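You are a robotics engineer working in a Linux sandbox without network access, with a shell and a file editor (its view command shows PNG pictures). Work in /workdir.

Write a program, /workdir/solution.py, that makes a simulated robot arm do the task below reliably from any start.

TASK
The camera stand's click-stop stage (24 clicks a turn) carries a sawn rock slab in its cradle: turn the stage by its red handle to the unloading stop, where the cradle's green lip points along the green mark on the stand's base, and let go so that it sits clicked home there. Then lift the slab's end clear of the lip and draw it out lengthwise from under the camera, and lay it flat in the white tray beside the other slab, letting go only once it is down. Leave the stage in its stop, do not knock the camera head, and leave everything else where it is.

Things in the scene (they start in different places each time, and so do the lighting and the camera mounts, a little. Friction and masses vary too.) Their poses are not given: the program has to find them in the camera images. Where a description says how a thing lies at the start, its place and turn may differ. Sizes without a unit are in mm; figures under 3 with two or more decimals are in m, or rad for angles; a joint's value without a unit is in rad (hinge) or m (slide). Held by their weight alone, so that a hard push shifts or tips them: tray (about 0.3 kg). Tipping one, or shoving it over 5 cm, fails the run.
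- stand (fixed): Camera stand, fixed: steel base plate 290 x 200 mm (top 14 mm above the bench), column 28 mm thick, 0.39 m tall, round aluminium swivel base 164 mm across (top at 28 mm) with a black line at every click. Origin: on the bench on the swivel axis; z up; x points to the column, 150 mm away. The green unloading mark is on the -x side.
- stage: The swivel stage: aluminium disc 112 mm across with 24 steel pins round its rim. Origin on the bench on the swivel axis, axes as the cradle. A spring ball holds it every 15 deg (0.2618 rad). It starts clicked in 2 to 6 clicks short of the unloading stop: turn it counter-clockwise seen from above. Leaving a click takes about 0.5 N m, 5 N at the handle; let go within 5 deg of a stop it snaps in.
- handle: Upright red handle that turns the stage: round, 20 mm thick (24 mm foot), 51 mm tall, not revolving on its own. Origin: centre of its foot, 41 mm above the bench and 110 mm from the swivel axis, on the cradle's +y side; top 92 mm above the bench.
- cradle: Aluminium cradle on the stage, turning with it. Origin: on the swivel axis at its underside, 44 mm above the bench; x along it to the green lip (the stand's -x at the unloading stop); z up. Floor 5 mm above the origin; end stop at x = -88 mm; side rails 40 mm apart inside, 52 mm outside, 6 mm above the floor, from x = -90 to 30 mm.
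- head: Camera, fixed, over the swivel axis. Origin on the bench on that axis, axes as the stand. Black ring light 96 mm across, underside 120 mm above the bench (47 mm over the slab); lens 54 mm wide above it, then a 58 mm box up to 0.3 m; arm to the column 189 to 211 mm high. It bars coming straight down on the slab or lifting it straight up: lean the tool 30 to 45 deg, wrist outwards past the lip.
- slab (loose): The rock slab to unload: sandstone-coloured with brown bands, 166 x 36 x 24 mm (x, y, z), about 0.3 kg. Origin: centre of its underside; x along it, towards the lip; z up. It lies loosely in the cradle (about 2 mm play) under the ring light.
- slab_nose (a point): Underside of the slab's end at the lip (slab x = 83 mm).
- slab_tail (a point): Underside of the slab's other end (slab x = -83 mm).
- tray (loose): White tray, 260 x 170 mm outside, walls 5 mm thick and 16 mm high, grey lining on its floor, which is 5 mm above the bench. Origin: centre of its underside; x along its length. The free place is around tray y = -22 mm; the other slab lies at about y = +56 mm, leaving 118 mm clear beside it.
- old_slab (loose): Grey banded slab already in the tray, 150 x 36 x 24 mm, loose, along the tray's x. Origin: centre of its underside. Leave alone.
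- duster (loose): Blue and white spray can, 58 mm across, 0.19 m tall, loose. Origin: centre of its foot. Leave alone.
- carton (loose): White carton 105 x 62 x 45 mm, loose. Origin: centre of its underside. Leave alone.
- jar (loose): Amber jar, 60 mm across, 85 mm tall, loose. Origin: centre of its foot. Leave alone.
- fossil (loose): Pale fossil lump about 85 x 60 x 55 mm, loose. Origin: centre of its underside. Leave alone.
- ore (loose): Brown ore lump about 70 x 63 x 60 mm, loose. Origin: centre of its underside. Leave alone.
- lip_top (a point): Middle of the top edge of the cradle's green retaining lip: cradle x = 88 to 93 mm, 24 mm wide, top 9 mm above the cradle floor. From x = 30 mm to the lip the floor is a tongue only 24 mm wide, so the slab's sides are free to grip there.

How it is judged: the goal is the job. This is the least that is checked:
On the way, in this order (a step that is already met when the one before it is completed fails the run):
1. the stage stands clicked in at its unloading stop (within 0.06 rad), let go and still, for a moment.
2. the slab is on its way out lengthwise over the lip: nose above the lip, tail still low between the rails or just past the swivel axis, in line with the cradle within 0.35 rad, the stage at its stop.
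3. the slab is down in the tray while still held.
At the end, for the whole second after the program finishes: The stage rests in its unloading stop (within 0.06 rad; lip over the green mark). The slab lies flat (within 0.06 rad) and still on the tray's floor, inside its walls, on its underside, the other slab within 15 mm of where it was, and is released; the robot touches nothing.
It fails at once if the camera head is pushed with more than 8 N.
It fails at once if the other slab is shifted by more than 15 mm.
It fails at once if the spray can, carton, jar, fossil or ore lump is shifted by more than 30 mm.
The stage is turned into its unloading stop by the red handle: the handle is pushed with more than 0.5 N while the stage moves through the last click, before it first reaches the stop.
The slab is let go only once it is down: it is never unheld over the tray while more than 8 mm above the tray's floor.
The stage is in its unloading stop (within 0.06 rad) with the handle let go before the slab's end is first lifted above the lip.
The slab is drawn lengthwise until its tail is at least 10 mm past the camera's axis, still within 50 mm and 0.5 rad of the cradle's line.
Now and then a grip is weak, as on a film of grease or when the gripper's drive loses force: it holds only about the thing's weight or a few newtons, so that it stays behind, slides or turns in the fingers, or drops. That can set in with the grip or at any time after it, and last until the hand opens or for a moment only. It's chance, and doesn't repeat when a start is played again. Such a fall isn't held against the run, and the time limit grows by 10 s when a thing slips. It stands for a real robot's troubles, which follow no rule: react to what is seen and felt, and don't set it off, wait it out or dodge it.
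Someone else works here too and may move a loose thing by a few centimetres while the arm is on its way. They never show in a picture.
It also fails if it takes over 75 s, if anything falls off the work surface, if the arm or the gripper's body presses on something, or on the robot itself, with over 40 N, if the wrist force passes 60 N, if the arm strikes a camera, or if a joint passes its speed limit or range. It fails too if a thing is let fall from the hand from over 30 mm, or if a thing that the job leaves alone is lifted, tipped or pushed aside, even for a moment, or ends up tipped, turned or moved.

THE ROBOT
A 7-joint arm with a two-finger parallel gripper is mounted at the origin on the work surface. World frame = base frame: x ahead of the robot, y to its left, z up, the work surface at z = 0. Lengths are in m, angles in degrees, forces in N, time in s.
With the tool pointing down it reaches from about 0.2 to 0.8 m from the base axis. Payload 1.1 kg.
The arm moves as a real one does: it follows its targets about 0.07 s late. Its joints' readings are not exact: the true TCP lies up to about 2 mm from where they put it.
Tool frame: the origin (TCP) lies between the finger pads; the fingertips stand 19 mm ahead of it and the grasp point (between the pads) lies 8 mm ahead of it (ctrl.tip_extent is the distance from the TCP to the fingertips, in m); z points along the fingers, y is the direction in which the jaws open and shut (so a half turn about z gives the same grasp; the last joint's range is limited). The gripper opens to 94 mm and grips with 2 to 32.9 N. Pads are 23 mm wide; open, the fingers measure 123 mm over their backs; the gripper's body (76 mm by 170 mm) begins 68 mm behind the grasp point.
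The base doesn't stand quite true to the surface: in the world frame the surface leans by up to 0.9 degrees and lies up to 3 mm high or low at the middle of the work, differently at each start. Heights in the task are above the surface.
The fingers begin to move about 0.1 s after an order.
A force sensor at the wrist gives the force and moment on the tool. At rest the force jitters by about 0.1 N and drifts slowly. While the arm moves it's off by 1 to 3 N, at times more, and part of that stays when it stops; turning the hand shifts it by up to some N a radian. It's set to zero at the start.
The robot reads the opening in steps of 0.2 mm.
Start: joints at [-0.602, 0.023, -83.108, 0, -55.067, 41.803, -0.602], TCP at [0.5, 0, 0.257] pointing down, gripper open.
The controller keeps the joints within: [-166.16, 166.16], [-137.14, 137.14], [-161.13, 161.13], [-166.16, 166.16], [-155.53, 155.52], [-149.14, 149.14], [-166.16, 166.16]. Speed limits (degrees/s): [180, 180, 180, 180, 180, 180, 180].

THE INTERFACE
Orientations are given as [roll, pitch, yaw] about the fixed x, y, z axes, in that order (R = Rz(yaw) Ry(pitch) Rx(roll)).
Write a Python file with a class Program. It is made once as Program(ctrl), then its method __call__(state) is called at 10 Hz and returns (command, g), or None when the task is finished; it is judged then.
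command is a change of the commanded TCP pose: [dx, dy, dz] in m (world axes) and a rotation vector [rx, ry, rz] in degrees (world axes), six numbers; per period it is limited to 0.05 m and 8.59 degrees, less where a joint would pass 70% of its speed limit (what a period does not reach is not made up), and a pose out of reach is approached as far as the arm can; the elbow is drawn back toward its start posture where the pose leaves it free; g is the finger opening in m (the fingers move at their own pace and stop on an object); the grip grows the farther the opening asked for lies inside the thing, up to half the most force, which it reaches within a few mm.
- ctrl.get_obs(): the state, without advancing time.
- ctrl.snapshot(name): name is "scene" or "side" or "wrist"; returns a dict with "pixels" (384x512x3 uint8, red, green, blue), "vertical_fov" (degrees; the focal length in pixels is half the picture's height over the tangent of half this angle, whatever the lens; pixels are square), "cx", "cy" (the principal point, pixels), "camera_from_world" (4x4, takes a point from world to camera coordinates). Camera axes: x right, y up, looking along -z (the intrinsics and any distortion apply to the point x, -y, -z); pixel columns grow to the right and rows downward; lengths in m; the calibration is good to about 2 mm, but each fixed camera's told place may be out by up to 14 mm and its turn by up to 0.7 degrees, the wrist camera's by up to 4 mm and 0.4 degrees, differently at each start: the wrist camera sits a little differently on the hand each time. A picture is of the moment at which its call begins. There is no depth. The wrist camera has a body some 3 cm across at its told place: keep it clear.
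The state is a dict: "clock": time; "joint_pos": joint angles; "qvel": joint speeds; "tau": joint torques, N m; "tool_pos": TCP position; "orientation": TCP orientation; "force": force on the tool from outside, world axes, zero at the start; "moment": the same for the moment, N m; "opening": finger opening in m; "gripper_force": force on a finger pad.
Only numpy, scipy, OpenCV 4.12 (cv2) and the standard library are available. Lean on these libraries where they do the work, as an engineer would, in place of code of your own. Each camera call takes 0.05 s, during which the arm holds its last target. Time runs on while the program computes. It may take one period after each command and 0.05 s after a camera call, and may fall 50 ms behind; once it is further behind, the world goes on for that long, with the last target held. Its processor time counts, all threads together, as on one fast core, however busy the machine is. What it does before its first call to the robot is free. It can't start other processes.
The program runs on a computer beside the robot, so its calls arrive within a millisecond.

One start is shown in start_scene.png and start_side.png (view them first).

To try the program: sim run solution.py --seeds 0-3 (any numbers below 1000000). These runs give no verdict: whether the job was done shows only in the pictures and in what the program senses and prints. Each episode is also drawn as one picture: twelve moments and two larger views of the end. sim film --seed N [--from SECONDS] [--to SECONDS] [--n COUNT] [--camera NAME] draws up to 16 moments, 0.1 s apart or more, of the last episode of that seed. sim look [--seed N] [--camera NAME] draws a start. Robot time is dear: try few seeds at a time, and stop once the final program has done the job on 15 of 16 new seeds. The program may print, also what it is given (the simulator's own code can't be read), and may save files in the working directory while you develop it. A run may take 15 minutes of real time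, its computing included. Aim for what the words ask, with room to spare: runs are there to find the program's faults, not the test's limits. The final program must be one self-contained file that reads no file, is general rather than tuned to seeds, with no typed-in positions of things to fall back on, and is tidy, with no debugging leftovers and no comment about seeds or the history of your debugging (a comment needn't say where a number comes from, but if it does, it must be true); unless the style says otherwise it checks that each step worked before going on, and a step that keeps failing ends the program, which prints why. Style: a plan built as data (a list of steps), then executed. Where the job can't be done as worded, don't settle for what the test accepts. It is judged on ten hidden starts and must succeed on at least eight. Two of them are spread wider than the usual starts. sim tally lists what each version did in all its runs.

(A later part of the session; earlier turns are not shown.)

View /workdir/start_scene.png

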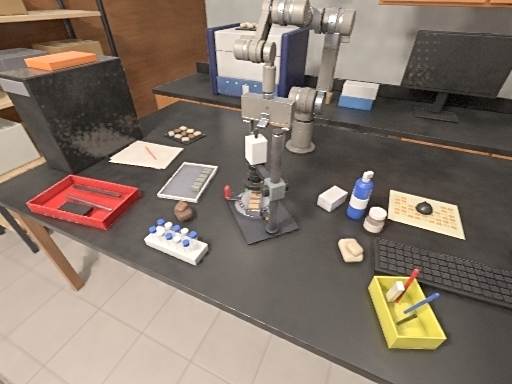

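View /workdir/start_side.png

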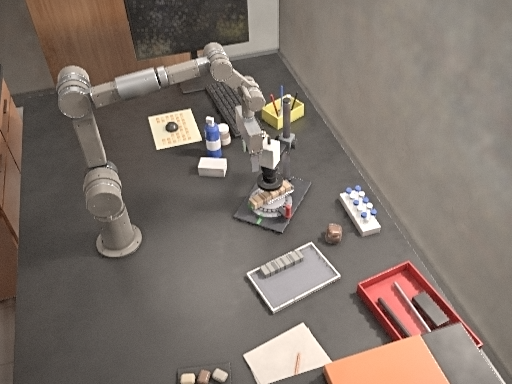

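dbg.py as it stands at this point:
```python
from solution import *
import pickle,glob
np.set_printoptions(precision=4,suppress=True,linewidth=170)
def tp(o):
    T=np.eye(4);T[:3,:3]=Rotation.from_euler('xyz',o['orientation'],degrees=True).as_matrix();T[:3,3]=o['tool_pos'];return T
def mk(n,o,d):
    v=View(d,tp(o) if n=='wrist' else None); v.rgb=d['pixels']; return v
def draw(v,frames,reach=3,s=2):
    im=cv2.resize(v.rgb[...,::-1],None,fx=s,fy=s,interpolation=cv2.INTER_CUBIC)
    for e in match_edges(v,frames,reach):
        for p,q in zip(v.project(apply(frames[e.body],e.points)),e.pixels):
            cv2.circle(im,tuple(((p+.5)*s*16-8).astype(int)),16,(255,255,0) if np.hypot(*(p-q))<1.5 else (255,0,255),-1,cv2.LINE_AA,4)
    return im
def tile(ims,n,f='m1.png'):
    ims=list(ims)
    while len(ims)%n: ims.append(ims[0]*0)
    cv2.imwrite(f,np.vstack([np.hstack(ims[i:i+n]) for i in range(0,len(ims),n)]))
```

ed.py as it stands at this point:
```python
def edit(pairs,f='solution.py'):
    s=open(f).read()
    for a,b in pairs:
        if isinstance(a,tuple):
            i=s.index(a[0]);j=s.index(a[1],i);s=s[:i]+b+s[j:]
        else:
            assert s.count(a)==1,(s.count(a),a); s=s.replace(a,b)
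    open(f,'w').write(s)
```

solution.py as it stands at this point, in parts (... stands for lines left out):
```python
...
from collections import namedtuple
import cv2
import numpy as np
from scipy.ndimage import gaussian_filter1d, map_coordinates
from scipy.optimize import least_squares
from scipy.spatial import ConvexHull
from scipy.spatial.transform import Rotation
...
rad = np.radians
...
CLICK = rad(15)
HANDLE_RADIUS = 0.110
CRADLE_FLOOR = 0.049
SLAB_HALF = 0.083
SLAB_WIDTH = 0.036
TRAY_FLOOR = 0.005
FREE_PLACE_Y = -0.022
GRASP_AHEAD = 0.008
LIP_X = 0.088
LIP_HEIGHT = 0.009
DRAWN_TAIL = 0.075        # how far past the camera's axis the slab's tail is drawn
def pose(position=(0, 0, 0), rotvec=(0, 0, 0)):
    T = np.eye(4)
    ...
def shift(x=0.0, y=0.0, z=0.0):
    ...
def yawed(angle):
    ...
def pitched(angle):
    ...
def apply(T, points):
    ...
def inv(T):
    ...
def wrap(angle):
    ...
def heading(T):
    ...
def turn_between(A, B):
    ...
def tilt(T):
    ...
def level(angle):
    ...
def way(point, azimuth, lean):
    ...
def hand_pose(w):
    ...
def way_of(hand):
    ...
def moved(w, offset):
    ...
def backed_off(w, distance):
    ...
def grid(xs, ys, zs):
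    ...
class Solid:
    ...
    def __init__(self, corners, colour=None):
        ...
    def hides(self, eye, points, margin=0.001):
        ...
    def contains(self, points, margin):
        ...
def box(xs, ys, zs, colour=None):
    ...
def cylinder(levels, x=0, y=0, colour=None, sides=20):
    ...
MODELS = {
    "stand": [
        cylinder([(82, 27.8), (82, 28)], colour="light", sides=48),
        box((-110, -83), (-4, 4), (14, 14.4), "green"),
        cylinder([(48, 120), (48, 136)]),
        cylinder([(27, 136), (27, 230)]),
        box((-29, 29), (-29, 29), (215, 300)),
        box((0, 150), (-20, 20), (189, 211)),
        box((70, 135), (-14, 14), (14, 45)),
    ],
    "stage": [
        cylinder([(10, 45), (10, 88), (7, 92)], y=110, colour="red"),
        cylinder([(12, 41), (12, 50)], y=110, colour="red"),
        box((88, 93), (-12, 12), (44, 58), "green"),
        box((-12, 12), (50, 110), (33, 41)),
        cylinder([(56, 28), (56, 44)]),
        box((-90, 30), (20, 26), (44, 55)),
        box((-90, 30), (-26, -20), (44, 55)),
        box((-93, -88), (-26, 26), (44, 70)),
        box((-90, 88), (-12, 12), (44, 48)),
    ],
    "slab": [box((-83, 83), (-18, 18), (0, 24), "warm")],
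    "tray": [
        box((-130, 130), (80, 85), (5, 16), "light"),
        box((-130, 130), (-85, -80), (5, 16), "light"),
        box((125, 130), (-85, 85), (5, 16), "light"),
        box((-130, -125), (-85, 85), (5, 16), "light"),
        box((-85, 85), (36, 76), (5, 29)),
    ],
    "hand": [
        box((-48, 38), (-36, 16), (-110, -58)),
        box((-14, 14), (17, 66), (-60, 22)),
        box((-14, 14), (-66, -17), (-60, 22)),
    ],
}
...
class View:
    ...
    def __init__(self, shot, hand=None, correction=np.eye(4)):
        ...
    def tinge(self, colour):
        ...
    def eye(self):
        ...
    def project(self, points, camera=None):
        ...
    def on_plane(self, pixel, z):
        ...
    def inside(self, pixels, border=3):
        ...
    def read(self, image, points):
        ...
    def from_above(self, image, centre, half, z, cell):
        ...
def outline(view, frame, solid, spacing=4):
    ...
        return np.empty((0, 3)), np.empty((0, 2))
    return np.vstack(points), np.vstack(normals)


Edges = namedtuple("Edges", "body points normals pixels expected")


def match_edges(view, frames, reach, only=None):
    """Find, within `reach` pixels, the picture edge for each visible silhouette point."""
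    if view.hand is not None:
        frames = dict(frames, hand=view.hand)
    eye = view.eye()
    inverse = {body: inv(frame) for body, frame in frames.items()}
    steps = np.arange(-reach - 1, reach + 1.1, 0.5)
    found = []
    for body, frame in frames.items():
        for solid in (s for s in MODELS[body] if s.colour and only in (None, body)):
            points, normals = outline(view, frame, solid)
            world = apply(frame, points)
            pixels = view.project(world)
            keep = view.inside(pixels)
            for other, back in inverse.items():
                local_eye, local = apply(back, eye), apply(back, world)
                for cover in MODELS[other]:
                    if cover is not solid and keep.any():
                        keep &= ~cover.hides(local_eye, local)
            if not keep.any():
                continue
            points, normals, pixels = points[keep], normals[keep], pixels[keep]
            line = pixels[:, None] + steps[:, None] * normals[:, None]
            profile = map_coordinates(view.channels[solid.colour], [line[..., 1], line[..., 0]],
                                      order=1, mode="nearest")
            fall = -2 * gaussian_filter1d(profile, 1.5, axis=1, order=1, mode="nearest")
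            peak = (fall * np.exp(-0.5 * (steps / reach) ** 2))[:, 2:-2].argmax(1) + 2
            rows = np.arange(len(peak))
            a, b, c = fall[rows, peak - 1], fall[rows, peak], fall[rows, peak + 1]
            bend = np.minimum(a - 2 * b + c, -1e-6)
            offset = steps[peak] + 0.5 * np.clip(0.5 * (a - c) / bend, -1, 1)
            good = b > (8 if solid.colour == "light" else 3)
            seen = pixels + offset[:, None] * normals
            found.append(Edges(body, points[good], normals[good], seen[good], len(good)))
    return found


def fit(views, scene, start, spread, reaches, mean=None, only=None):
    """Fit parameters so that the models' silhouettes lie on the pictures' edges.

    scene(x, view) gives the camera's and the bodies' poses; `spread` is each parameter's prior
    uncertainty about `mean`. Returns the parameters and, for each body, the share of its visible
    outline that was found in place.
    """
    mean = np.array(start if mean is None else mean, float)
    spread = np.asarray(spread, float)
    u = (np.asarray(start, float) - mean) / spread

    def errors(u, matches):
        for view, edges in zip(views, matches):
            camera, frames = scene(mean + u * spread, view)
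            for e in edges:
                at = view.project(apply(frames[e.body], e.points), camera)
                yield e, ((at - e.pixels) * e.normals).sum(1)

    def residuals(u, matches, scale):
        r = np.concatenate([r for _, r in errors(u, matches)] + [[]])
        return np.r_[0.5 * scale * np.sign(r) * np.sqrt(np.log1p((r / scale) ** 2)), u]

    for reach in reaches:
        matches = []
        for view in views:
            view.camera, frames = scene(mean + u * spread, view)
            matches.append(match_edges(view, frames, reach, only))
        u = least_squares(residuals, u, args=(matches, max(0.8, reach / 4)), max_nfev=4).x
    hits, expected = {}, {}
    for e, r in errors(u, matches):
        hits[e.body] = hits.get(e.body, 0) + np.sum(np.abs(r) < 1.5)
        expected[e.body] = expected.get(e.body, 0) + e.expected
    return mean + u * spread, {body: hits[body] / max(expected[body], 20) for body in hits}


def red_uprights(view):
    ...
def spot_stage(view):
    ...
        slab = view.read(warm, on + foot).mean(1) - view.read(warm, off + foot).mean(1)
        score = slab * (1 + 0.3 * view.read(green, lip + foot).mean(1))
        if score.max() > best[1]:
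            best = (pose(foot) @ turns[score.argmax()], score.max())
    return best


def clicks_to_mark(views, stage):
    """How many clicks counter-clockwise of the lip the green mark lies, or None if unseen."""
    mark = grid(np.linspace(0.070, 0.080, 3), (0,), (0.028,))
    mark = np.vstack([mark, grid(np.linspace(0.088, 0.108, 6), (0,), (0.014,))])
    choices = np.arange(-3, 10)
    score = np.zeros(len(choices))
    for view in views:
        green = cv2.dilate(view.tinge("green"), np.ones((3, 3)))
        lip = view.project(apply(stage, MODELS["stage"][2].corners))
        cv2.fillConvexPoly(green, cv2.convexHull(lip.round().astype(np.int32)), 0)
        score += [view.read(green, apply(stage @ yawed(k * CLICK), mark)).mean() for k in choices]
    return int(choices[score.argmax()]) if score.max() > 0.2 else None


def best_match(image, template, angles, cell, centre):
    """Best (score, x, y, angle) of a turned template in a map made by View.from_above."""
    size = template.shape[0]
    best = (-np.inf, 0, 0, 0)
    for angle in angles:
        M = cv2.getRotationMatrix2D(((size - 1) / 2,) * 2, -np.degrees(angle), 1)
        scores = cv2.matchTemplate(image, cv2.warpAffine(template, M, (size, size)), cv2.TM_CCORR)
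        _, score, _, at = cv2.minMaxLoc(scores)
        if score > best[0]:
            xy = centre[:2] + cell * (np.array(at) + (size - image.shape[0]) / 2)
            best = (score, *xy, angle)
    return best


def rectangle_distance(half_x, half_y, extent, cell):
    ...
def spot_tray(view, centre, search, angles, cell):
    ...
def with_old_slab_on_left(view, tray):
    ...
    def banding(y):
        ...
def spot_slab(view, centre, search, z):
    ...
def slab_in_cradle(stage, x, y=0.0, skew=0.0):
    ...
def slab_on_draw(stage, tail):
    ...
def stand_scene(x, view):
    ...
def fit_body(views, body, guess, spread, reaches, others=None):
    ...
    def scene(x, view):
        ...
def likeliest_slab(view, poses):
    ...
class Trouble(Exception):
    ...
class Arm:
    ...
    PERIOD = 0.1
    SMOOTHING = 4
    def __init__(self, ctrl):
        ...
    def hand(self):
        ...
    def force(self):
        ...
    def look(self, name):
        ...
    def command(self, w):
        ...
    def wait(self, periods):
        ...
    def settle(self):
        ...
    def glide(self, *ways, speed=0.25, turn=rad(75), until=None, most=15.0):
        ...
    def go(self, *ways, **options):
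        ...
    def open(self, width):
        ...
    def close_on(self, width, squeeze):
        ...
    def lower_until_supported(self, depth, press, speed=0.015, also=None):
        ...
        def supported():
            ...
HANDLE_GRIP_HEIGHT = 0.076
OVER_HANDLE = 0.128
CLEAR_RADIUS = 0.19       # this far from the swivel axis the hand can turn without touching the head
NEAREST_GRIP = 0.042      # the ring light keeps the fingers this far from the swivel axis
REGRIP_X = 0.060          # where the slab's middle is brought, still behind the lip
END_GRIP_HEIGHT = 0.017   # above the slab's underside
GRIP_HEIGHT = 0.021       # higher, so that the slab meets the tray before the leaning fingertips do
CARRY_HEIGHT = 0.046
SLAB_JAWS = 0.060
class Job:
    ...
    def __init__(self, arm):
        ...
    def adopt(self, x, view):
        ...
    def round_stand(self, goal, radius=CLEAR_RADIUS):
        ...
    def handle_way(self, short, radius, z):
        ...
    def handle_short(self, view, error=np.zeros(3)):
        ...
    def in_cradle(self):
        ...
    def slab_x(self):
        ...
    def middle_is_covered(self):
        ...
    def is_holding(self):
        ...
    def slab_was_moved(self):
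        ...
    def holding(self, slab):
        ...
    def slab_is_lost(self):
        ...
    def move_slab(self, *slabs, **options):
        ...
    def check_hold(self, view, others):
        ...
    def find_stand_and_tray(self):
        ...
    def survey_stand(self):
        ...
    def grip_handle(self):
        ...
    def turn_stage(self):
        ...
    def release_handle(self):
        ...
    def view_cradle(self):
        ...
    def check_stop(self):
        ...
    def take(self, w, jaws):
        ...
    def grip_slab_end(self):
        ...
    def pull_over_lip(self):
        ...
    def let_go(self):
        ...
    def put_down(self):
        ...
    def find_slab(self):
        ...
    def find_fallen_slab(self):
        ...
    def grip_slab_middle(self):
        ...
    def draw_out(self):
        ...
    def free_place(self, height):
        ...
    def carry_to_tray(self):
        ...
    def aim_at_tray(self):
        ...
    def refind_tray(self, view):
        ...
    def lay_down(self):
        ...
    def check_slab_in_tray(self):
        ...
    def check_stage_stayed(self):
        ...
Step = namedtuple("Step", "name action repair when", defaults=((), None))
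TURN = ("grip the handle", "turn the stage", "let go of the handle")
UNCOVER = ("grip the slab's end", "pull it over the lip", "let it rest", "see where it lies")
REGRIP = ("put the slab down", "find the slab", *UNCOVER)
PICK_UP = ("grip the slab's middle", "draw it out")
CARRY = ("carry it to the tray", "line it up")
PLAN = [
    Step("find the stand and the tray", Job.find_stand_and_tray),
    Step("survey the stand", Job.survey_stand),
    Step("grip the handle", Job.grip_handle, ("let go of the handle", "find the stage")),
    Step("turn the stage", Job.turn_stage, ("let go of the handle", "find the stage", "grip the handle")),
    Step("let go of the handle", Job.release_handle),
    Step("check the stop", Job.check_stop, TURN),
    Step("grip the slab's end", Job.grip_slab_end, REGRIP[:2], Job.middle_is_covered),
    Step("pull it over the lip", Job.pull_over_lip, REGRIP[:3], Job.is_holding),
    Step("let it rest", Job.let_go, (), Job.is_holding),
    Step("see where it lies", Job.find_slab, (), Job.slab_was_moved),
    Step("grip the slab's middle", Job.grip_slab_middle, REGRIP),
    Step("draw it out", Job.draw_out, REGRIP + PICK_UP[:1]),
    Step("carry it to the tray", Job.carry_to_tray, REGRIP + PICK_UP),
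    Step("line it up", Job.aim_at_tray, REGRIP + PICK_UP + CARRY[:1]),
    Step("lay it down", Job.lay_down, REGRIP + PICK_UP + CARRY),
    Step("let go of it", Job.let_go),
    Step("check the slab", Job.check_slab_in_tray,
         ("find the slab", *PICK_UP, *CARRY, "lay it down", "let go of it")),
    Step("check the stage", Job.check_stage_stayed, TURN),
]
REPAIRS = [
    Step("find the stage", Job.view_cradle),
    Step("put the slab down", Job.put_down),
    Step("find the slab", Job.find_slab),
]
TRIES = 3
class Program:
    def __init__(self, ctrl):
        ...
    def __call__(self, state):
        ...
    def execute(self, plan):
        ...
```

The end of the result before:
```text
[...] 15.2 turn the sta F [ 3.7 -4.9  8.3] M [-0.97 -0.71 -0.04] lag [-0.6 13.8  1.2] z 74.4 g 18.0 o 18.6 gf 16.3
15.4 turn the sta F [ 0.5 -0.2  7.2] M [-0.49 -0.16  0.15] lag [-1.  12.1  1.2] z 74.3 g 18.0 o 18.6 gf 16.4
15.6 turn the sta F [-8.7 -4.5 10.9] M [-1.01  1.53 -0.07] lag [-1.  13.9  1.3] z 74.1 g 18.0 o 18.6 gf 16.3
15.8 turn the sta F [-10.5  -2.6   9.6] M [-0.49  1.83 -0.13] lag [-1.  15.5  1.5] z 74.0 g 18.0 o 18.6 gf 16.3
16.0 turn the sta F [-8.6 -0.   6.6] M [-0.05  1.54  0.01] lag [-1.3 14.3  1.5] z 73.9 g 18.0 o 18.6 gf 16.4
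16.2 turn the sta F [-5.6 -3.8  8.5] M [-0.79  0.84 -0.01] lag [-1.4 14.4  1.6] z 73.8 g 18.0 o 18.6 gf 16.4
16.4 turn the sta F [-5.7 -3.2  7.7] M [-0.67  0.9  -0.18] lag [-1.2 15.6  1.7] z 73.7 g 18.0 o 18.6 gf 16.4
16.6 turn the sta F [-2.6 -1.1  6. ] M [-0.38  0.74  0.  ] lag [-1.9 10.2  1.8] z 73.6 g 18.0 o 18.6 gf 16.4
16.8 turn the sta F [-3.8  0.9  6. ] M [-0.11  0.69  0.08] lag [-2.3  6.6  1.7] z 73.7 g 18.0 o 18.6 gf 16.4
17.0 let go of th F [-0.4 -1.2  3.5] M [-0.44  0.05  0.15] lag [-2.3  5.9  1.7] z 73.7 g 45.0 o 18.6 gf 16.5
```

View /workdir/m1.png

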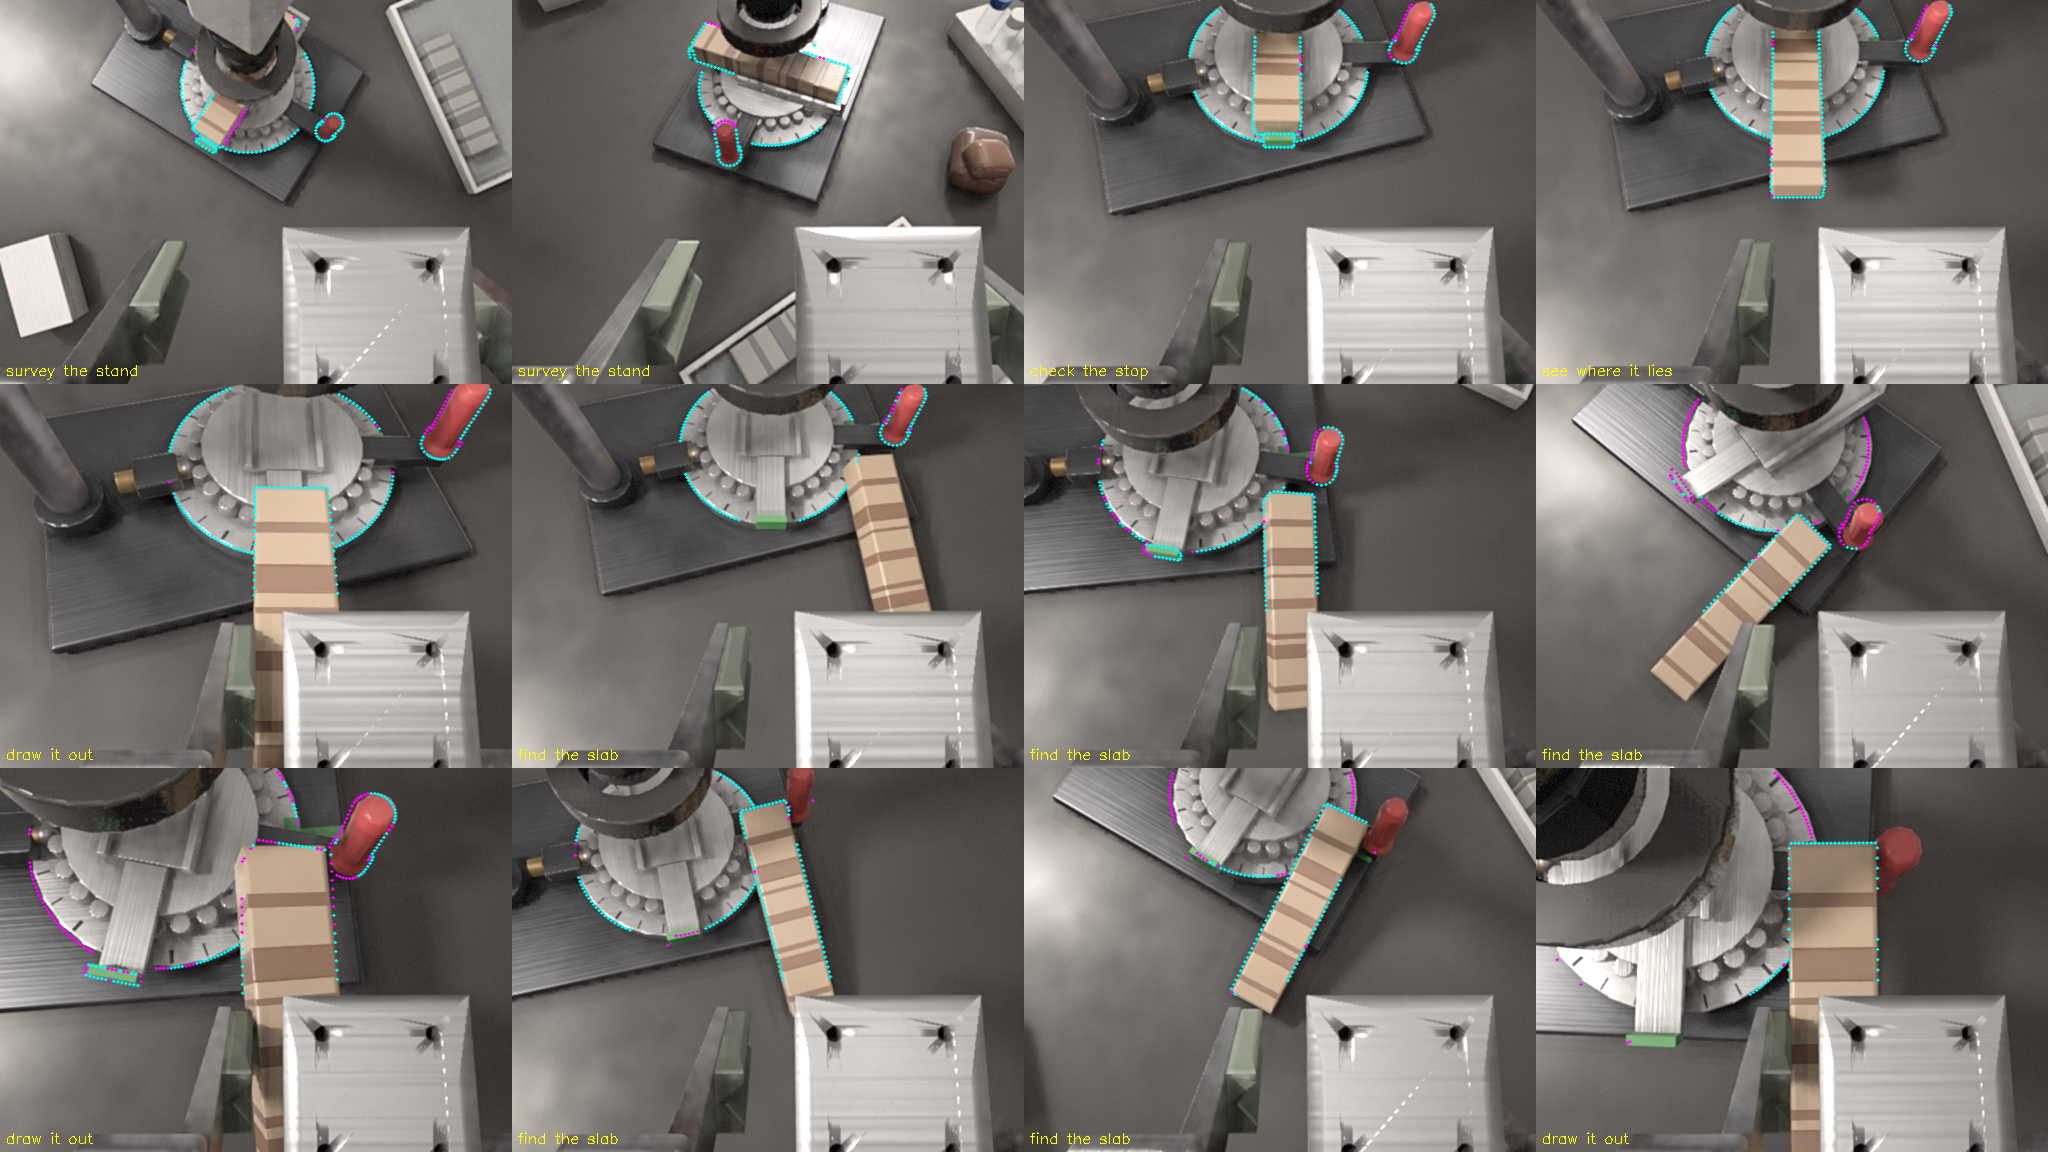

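```bash
cd /workdir; cat > qv.py <<'E'
from dbg import *
import sys
for f in sorted(glob.glob('d/r_*'))[int(sys.argv[1]):]:
    L=pickle.load(open(f,'rb'));print(f)
    q=np.array([s[0]['qvel'] for s in L['st']])
    for i,(st,w,g,n) in enumerate(L['st']):
        if abs(q[i]).max()>108: print('  %.1f'%st['clock'],n,q[i].round(0))
E
python3 qv.py 0
```

```text
d/r_1799224893_53368.pkl
  3.0 survey the stand [ -83.   -9.  -16.   48.   -0.   -6. -118.]
  3.1 survey the stand [ -89.    0.  -13.   50.    0.   -0. -126.]
  3.2 survey the stand [ -83.   13.   -7.   47.    3.   10. -126.]
  3.3 survey the stand [ -72.   34.    0.   42.   11.   15. -126.]
  3.4 survey the stand [ -55.   55.    7.   33.   15.   20. -122.]
  6.5 grip the handle [ 29. -28. -24. -37.   6. -32. 114.]
  6.6 grip the handle [ 34. -20. -15. -45.   5. -25. 124.]
  6.7 grip the handle [ 36. -10.  -7. -48.   3. -16. 127.]
  6.8 grip the handle [ 36.  -2.  -1. -48.   1.  -8. 127.]
  6.9 grip the handle [ 34.   1.   0. -45.   0.  -0. 127.]
  7.0 grip the handle [ 30.  10.   6. -40.   0.   6. 125.]
  7.1 grip the handle [ 24.  16.  12. -31.   0.  12. 117.]
  7.2 grip the handle [ 18.  18.  14. -21.  -2.  15. 108.]
  16.2 check the stop [ -31.  -62.  -55.   44.  -11.  -28. -115.]
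  16.3 check the stop [ -40.  -58.  -49.   56.  -15.  -17. -125.]
  16.4 check the stop [ -47.  -50.  -41.   61.  -17.   -5. -127.]
  16.5 check the stop [ -52.  -42.  -36.   62.  -19.    5. -127.]
  16.6 check the stop [ -57.  -35.  -32.   60.  -22.   21. -127.]
d/r_1799224988_51430.pkl
  2.8 survey the stand [ -72.    0.  -14.   49.    3.   -4. -123.]
  2.9 survey the stand [ -71.   12.   -6.   49.    5.   -0. -126.]
  3.0 survey the stand [ -64.   32.   -1.   46.    9.   13. -126.]
  3.1 survey the stand [ -52.   50.   14.   39.   10.   20. -120.]
  6.6 grip the handle [ 31. -33. -27. -45.   3. -31. 120.]
  6.7 grip the handle [ 35. -24. -18. -52.   1. -22. 126.]
  6.8 grip the handle [ 37. -15. -11. -55.  -0. -13. 127.]
  6.9 grip the handle [ 37.  -7.  -5. -54.  -0.  -5. 127.]
  7.0 grip the handle [ 36.  -0.  -0. -51.  -5.  -0. 127.]
  7.1 grip the handle [ 34.   1.   0. -45.  -6.  10. 127.]
  7.2 grip the handle [ 30.  10.   6. -36.  -7.  15. 122.]
  7.3 grip the handle [ 24.  14.  11. -26.  -6.  19. 113.]
  19.3 check the stop [ -30.  -51.  -47.   51.  -14.  -15. -115.]
  19.4 check the stop [ -34.  -45.  -40.   55.  -16.   -5. -119.]
  19.5 check the stop [ -37.  -38.  -34.   56.  -19.   -0. -118.]
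d/r_1799224989_56082.pkl
  3.1 survey the stand [ -71.   -9.  -16.   44.   -0.   -7. -110.]
  3.2 survey the stand [ -82.    0.  -14.   50.    0.   -0. -124.]
  3.3 survey the stand [ -78.   13.   -7.   48.    6.    7. -126.]
  3.4 survey the stand [ -69.   33.   -0.   44.   10.   14. -127.]
  3.5 survey the stand [ -55.   53.   10.   36.   13.   20. -122.]
  7.1 grip the handle [ 28. -37. -28. -40.   1. -31. 114.]
  7.2 grip the handle [ 35. -28. -20. -48.  -0. -25. 125.]
  7.3 grip the handle [ 38. -19. -12. -52.  -0. -17. 127.]
  7.4 grip the handle [ 39. -10.  -6. -52.  -4.  -9. 127.]
  7.5 grip the handle [ 39.  -3.  -2. -50.  -5.  -1. 127.]
  7.6 grip the handle [ 37.  -0.   0. -45.  -5.   3. 127.]
  7.7 grip the handle [ 33.   6.   1. -37.  -6.  13. 123.]
  7.8 grip the handle [ 27.  12.   7. -27.  -5.  16. 114.]
  18.8 check the stop [ -34.  -52.  -49.   41.  -12.  -21. -115.]
  18.9 check the stop [ -40.  -48.  -43.   48.  -15.  -11. -122.]
  19.0 check the stop [ -45.  -43.  -38.   52.  -18.   -1. -125.]
  19.1 check the stop [ -48.  -35.  -31.   50.  -21.    9. -123.]
  19.2 check the stop [ -47.  -27.  -25.   44.  -23.   19. -116.]
d/r_1799224991_53283.pkl
  2.8 survey the stand [ -69.    0.  -14.   49.    3.   -4. -122.]
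  2.9 survey the stand [ -69.   11.   -6.   50.    5.   -0. -126.]
  3.0 survey the stand [ -63.   31.   -0.   47.    8.   13. -126.]
  3.1 survey the stand [ -51.   50.   16.   40.   10.   21. -120.]
  6.6 grip the handle [ 29. -17. -16. -46.   7. -23. 116.]
  6.7 grip the handle [ 31.  -9.  -8. -50.   4. -14. 123.]
  6.8 grip the handle [ 31.  -1.  -1. -51.   1.  -6. 126.]
  6.9 grip the handle [ 29.   1.   0. -48.   0.  -0. 124.]
  7.0 grip the handle [ 26.  11.  10. -41.  -0.  10. 118.]
  7.1 grip the handle [ 21.  16.  15. -32.  -4.  15. 110.]
  16.7 check the stop [ -28.  -47.  -54.   41.   -9.  -27. -110.]
  16.8 check the stop [ -32.  -42.  -47.   47.  -12.  -18. -116.]
  16.9 check the stop [ -35.  -36.  -40.   51.  -15.   -7. -119.]
  17.0 check the stop [ -35.  -29.  -33.   49.  -18.   -0. -116.]
  17.1 check the stop [ -34.  -21.  -25.   43.  -21.   12. -110.]
d/r_1799225001_54045.pkl
  2.8 survey the stand [ -77.    0.  -14.   50.    0.   -2. -124.]
  2.9 survey the stand [ -75.   12.   -6.   49.    6.    3. -126.]
  3.0 survey the stand [ -67.   32.   -0.   45.   10.   14. -127.]
  3.1 survey the stand [ -54.   52.   12.   38.   12.   20. -121.]
  6.2 grip the handle [ 27. -34. -30. -37.   5. -34. 110.]
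  6.3 grip the handle [ 33. -26. -21. -46.   3. -27. 122.]
  6.4 grip the handle [ 36. -17. -13. -51.   1. -18. 127.]
  6.5 grip the handle [ 36.  -8.  -6. -52.   0.  -9. 127.]
  6.6 grip the handle [ 35.  -0.  -0. -50.  -0.  -1. 127.]
  6.7 grip the handle [ 33.   2.   0. -45.  -2.   3. 127.]
  6.8 grip the handle [ 29.  11.   7. -37.  -5.  12. 121.]
  6.9 grip the handle [ 23.  15.  12. -27.  -5.  16. 112.]
  37.2 find the slab [ -53.  -34.  -15.   35.   -6.  -33. -118.]
  37.3 find the slab [ -64.  -26.   -9.   46.   -6.  -29. -126.]
  37.4 find the slab [ -69.  -14.   -3.   53.   -5.  -21. -127.]
  37.5 find the slab [ -71.   -6.   -0.   57.   -4.  -13. -127.]
  37.6 find the slab [ -71.   -0.    0.   58.   -2.   -5. -127.]
  39.9 grip the slab's middle [ 63.  -1. -13. -55.   6. -17. 116.]
  40.0 grip the slab's middle [ 68.   3. -12. -60.   7.  -9. 126.]
  40.1 grip the slab's middle [ 65.  13.  -9. -59.  10.   0. 127.]
  40.2 grip the slab's middle [ 61.  21.  -7. -56.  13.  10. 127.]
  40.3 grip the slab's middle [ 56.  29.  -4. -51.  17.  18. 127.]
  40.4 grip the slab's middle [ 45.  34.   0. -39.  17.  21. 111.]
  50.6 find the slab [ -42.  -49.  -22.   29.  -14.  -32. -111.]
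  50.7 find the slab [ -57.  -41.  -15.   42.  -14.  -31. -125.]
  50.8 find the slab [ -67.  -28.   -8.   51.  -13.  -25. -127.]
  50.9 find the slab [ -72.  -19.   -5.   55.  -11.  -17. -126.]
```

```bash
cd /workdir; python3 - <<'E'
from ed import edit
edit([
(('def match_edges','def fit(views'),'''def visible(view, frames, world, part=None):
    """Which world points lie in the picture with no modelled part, `part` aside, in front."""
    if view.hand is not None:
        frames = dict(frames, hand=view.hand)
    keep, eye = view.inside(view.project(world)), view.eye()
    for body, frame in frames.items():
        back = inv(frame)
        local_eye, local = apply(back, eye), apply(back, world)
        for cover in MODELS[body]:
            if cover is not part and keep.any():
                keep &= ~cover.hides(local_eye, local)
    return keep


def match_edges(view, frames, reach, only=None):
    """Find, within `reach` pixels, the picture edge for each visible silhouette point."""
    steps = np.arange(-reach - 1, reach + 1.1, 0.5)
    found = []
    for body, frame in frames.items():
        for solid in (s for s in MODELS[body] if s.colour and only in (None, body)):
            points, normals = outline(view, frame, solid)
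            keep = visible(view, frames, apply(frame, points), solid)
            if not keep.any():
                continue
            points, normals = points[keep], normals[keep]
            pixels = view.project(apply(frame, points))
            line = pixels[:, None] + steps[:, None] * normals[:, None]
            profile = map_coordinates(view.channels[solid.colour], [line[..., 1], line[..., 0]],
                                      order=1, mode="nearest")
            fall = -2 * gaussian_filter1d(profile, 1.5, axis=1, order=1, mode="nearest")
            peak = (fall * np.exp(-0.5 * (steps / reach) ** 2))[:, 2:-2].argmax(1) + 2
            rows = np.arange(len(peak))
            a, b, c = fall[rows, peak - 1], fall[rows, peak], fall[rows, peak + 1]
            bend = np.minimum(a - 2 * b + c, -1e-6)
            offset = steps[peak] + 0.5 * np.clip(0.5 * (a - c) / bend, -1, 1)
            good = b > (8 if solid.colour == "light" else 3)
            seen = pixels + offset[:, None] * normals
            found.append(Edges(body, points[good], normals[good], seen[good], len(good)))
    return found


'''),
(('def clicks_to_mark','def best_match'),'''def stand_evidence(view, stand, frames):
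    """How well a picture bears out a pose of the stand, each from 0 to 1: by the green mark
    (a hidden one counts a little) and by the straight edges of the base plate."""
    mark = apply(stand, grid(np.linspace(-0.107, -0.089, 8), (0,), (0.0146,)))
    shown = visible(view, frames, mark)
    green = view.read(cv2.dilate(view.tinge("green"), np.ones((3, 3))), mark)
    across = np.arange(-0.004, 0.0045, 0.001)
    lengthwise, crosswise = np.linspace(-0.105, 0.17, 30), np.linspace(-0.095, 0.095, 24)
    sides = [np.array([grid(lengthwise, (y + d,), (0.014,)) for d in across]) for y in (-0.1, 0.1)]
    sides.append(np.array([grid((-0.11 + d,), crosswise, (0.014,)) for d in across]))
    edges = []
    for side in sides:
        side = apply(stand, side)
        side = side[:, visible(view, frames, side[len(across) // 2])]
        if side.shape[1] >= 8:
            light = np.log(view.read(view.channels["light"], side) + 10)
            step = np.percentile(np.abs(light[2:] - light[:-2]).max(0), 30)
            edges.append(min(step / 0.15, 1))
    return np.where(shown, green, 0.15).mean(), np.mean(edges or [0])


def clicks_to_mark(views, frames):
    """How many clicks counter-clockwise of the lip the stand's green mark lies; None if unclear."""
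    choices = np.arange(-2, 9)
    frames = {body: frames[body] for body in ("stage", "slab")}
    stands = [frames["stage"] @ yawed(np.pi + k * CLICK) for k in choices]
    scores = np.array([np.mean([sum(stand_evidence(v, stand, frames)) for v in views])
                       for stand in stands])
    second, best = np.sort(scores)[-2:]
    return int(choices[scores.argmax()]) if best > second + 0.1 else None


'''),
])
E
cat > t4.py <<'E'
from dbg import *
import time,sys
for f in sorted(glob.glob('d/r_*'))[int(sys.argv[1]):]:
    L=pickle.load(open(f,'rb'));print(f)
    for j in (0,2):
        name,only,x,q,vs=L['fits'][j];V=[]
        for i,cam,fr in vs:
            v=View(*L['shots'][i][:2]);v.camera=cam;V.append(v)
        fr={b:fr[b] for b in('stage','slab')}
        E=np.array([np.mean([stand_evidence(v,fr['stage']@yawed(np.pi+k*CLICK),fr) for v in V],0) for k in range(-2,9)]).T
        t=time.time();print(E.round(2),clicks_to_mark(V,fr),round(time.time()-t,2))
E
python3 t4.py 0
```

```text
d/r_1799224893_53368.pkl
[[0.08 0.08 0.07 0.   0.   1.   0.   0.   0.15 0.02 0.  ]
 [0.24 0.22 0.21 0.2  0.24 0.99 0.29 0.26 0.29 0.27 0.32]] 3 0.11
[[0.   0.02 0.47 0.08 0.   0.   0.   0.   0.   0.15 0.  ]
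 [0.31 0.19 1.   0.27 0.32 0.31 0.29 0.29 0.23 0.22 0.26]] 0 0.05
d/r_1799224988_51430.pkl
[[0.08 0.19 0.23 0.   0.   0.   0.07 0.08 0.15 0.05 0.  ]
 [0.26 0.33 0.22 0.26 0.27 0.26 0.23 0.24 0.91 0.24 0.21]] 6 0.11
[[0.   0.   1.   0.   0.   0.   0.   0.   0.15 0.15 0.  ]
 [0.27 0.25 0.8  0.26 0.23 0.24 0.22 0.32 0.23 0.19 0.21]] 0 0.05
d/r_1799224989_56082.pkl
[[0.08 0.15 0.2  0.   0.   0.   0.07 0.08 0.15 0.01 0.  ]
 [0.19 0.17 0.16 0.2  0.19 0.2  0.19 0.19 0.87 0.26 0.19]] 6 0.11
[[0.   0.   1.   0.   0.   0.   0.   0.   0.15 0.15 0.  ]
 [0.23 0.27 0.91 0.29 0.25 0.23 0.24 0.3  0.26 0.2  0.22]] 0 0.05
d/r_1799224991_53283.pkl
[[0.08 0.1  0.07 0.   0.   0.   1.   0.   0.15 0.01 0.  ]
 [0.16 0.2  0.16 0.18 0.19 0.18 0.99 0.2  0.19 0.2  0.24]] 4 0.11
[[0.   0.   1.   0.   0.   0.   0.   0.   0.15 0.15 0.  ]
 [0.22 0.2  1.   0.2  0.22 0.24 0.26 0.35 0.26 0.19 0.19]] 0 0.05
d/r_1799225001_54045.pkl
[[0.08 0.21 0.08 0.   0.   0.   0.   0.05 0.15 0.01 0.  ]
 [0.17 0.15 0.14 0.17 0.2  0.21 0.22 0.21 0.86 0.22 0.16]] 6 0.11
[[0.   0.   0.   0.   0.   0.   0.   0.   0.15 0.15 0.  ]
 [0.25 0.25 0.23 0.38 0.33 0.3  0.23 0.22 0.23 0.98 0.22]] 7 0.06
```

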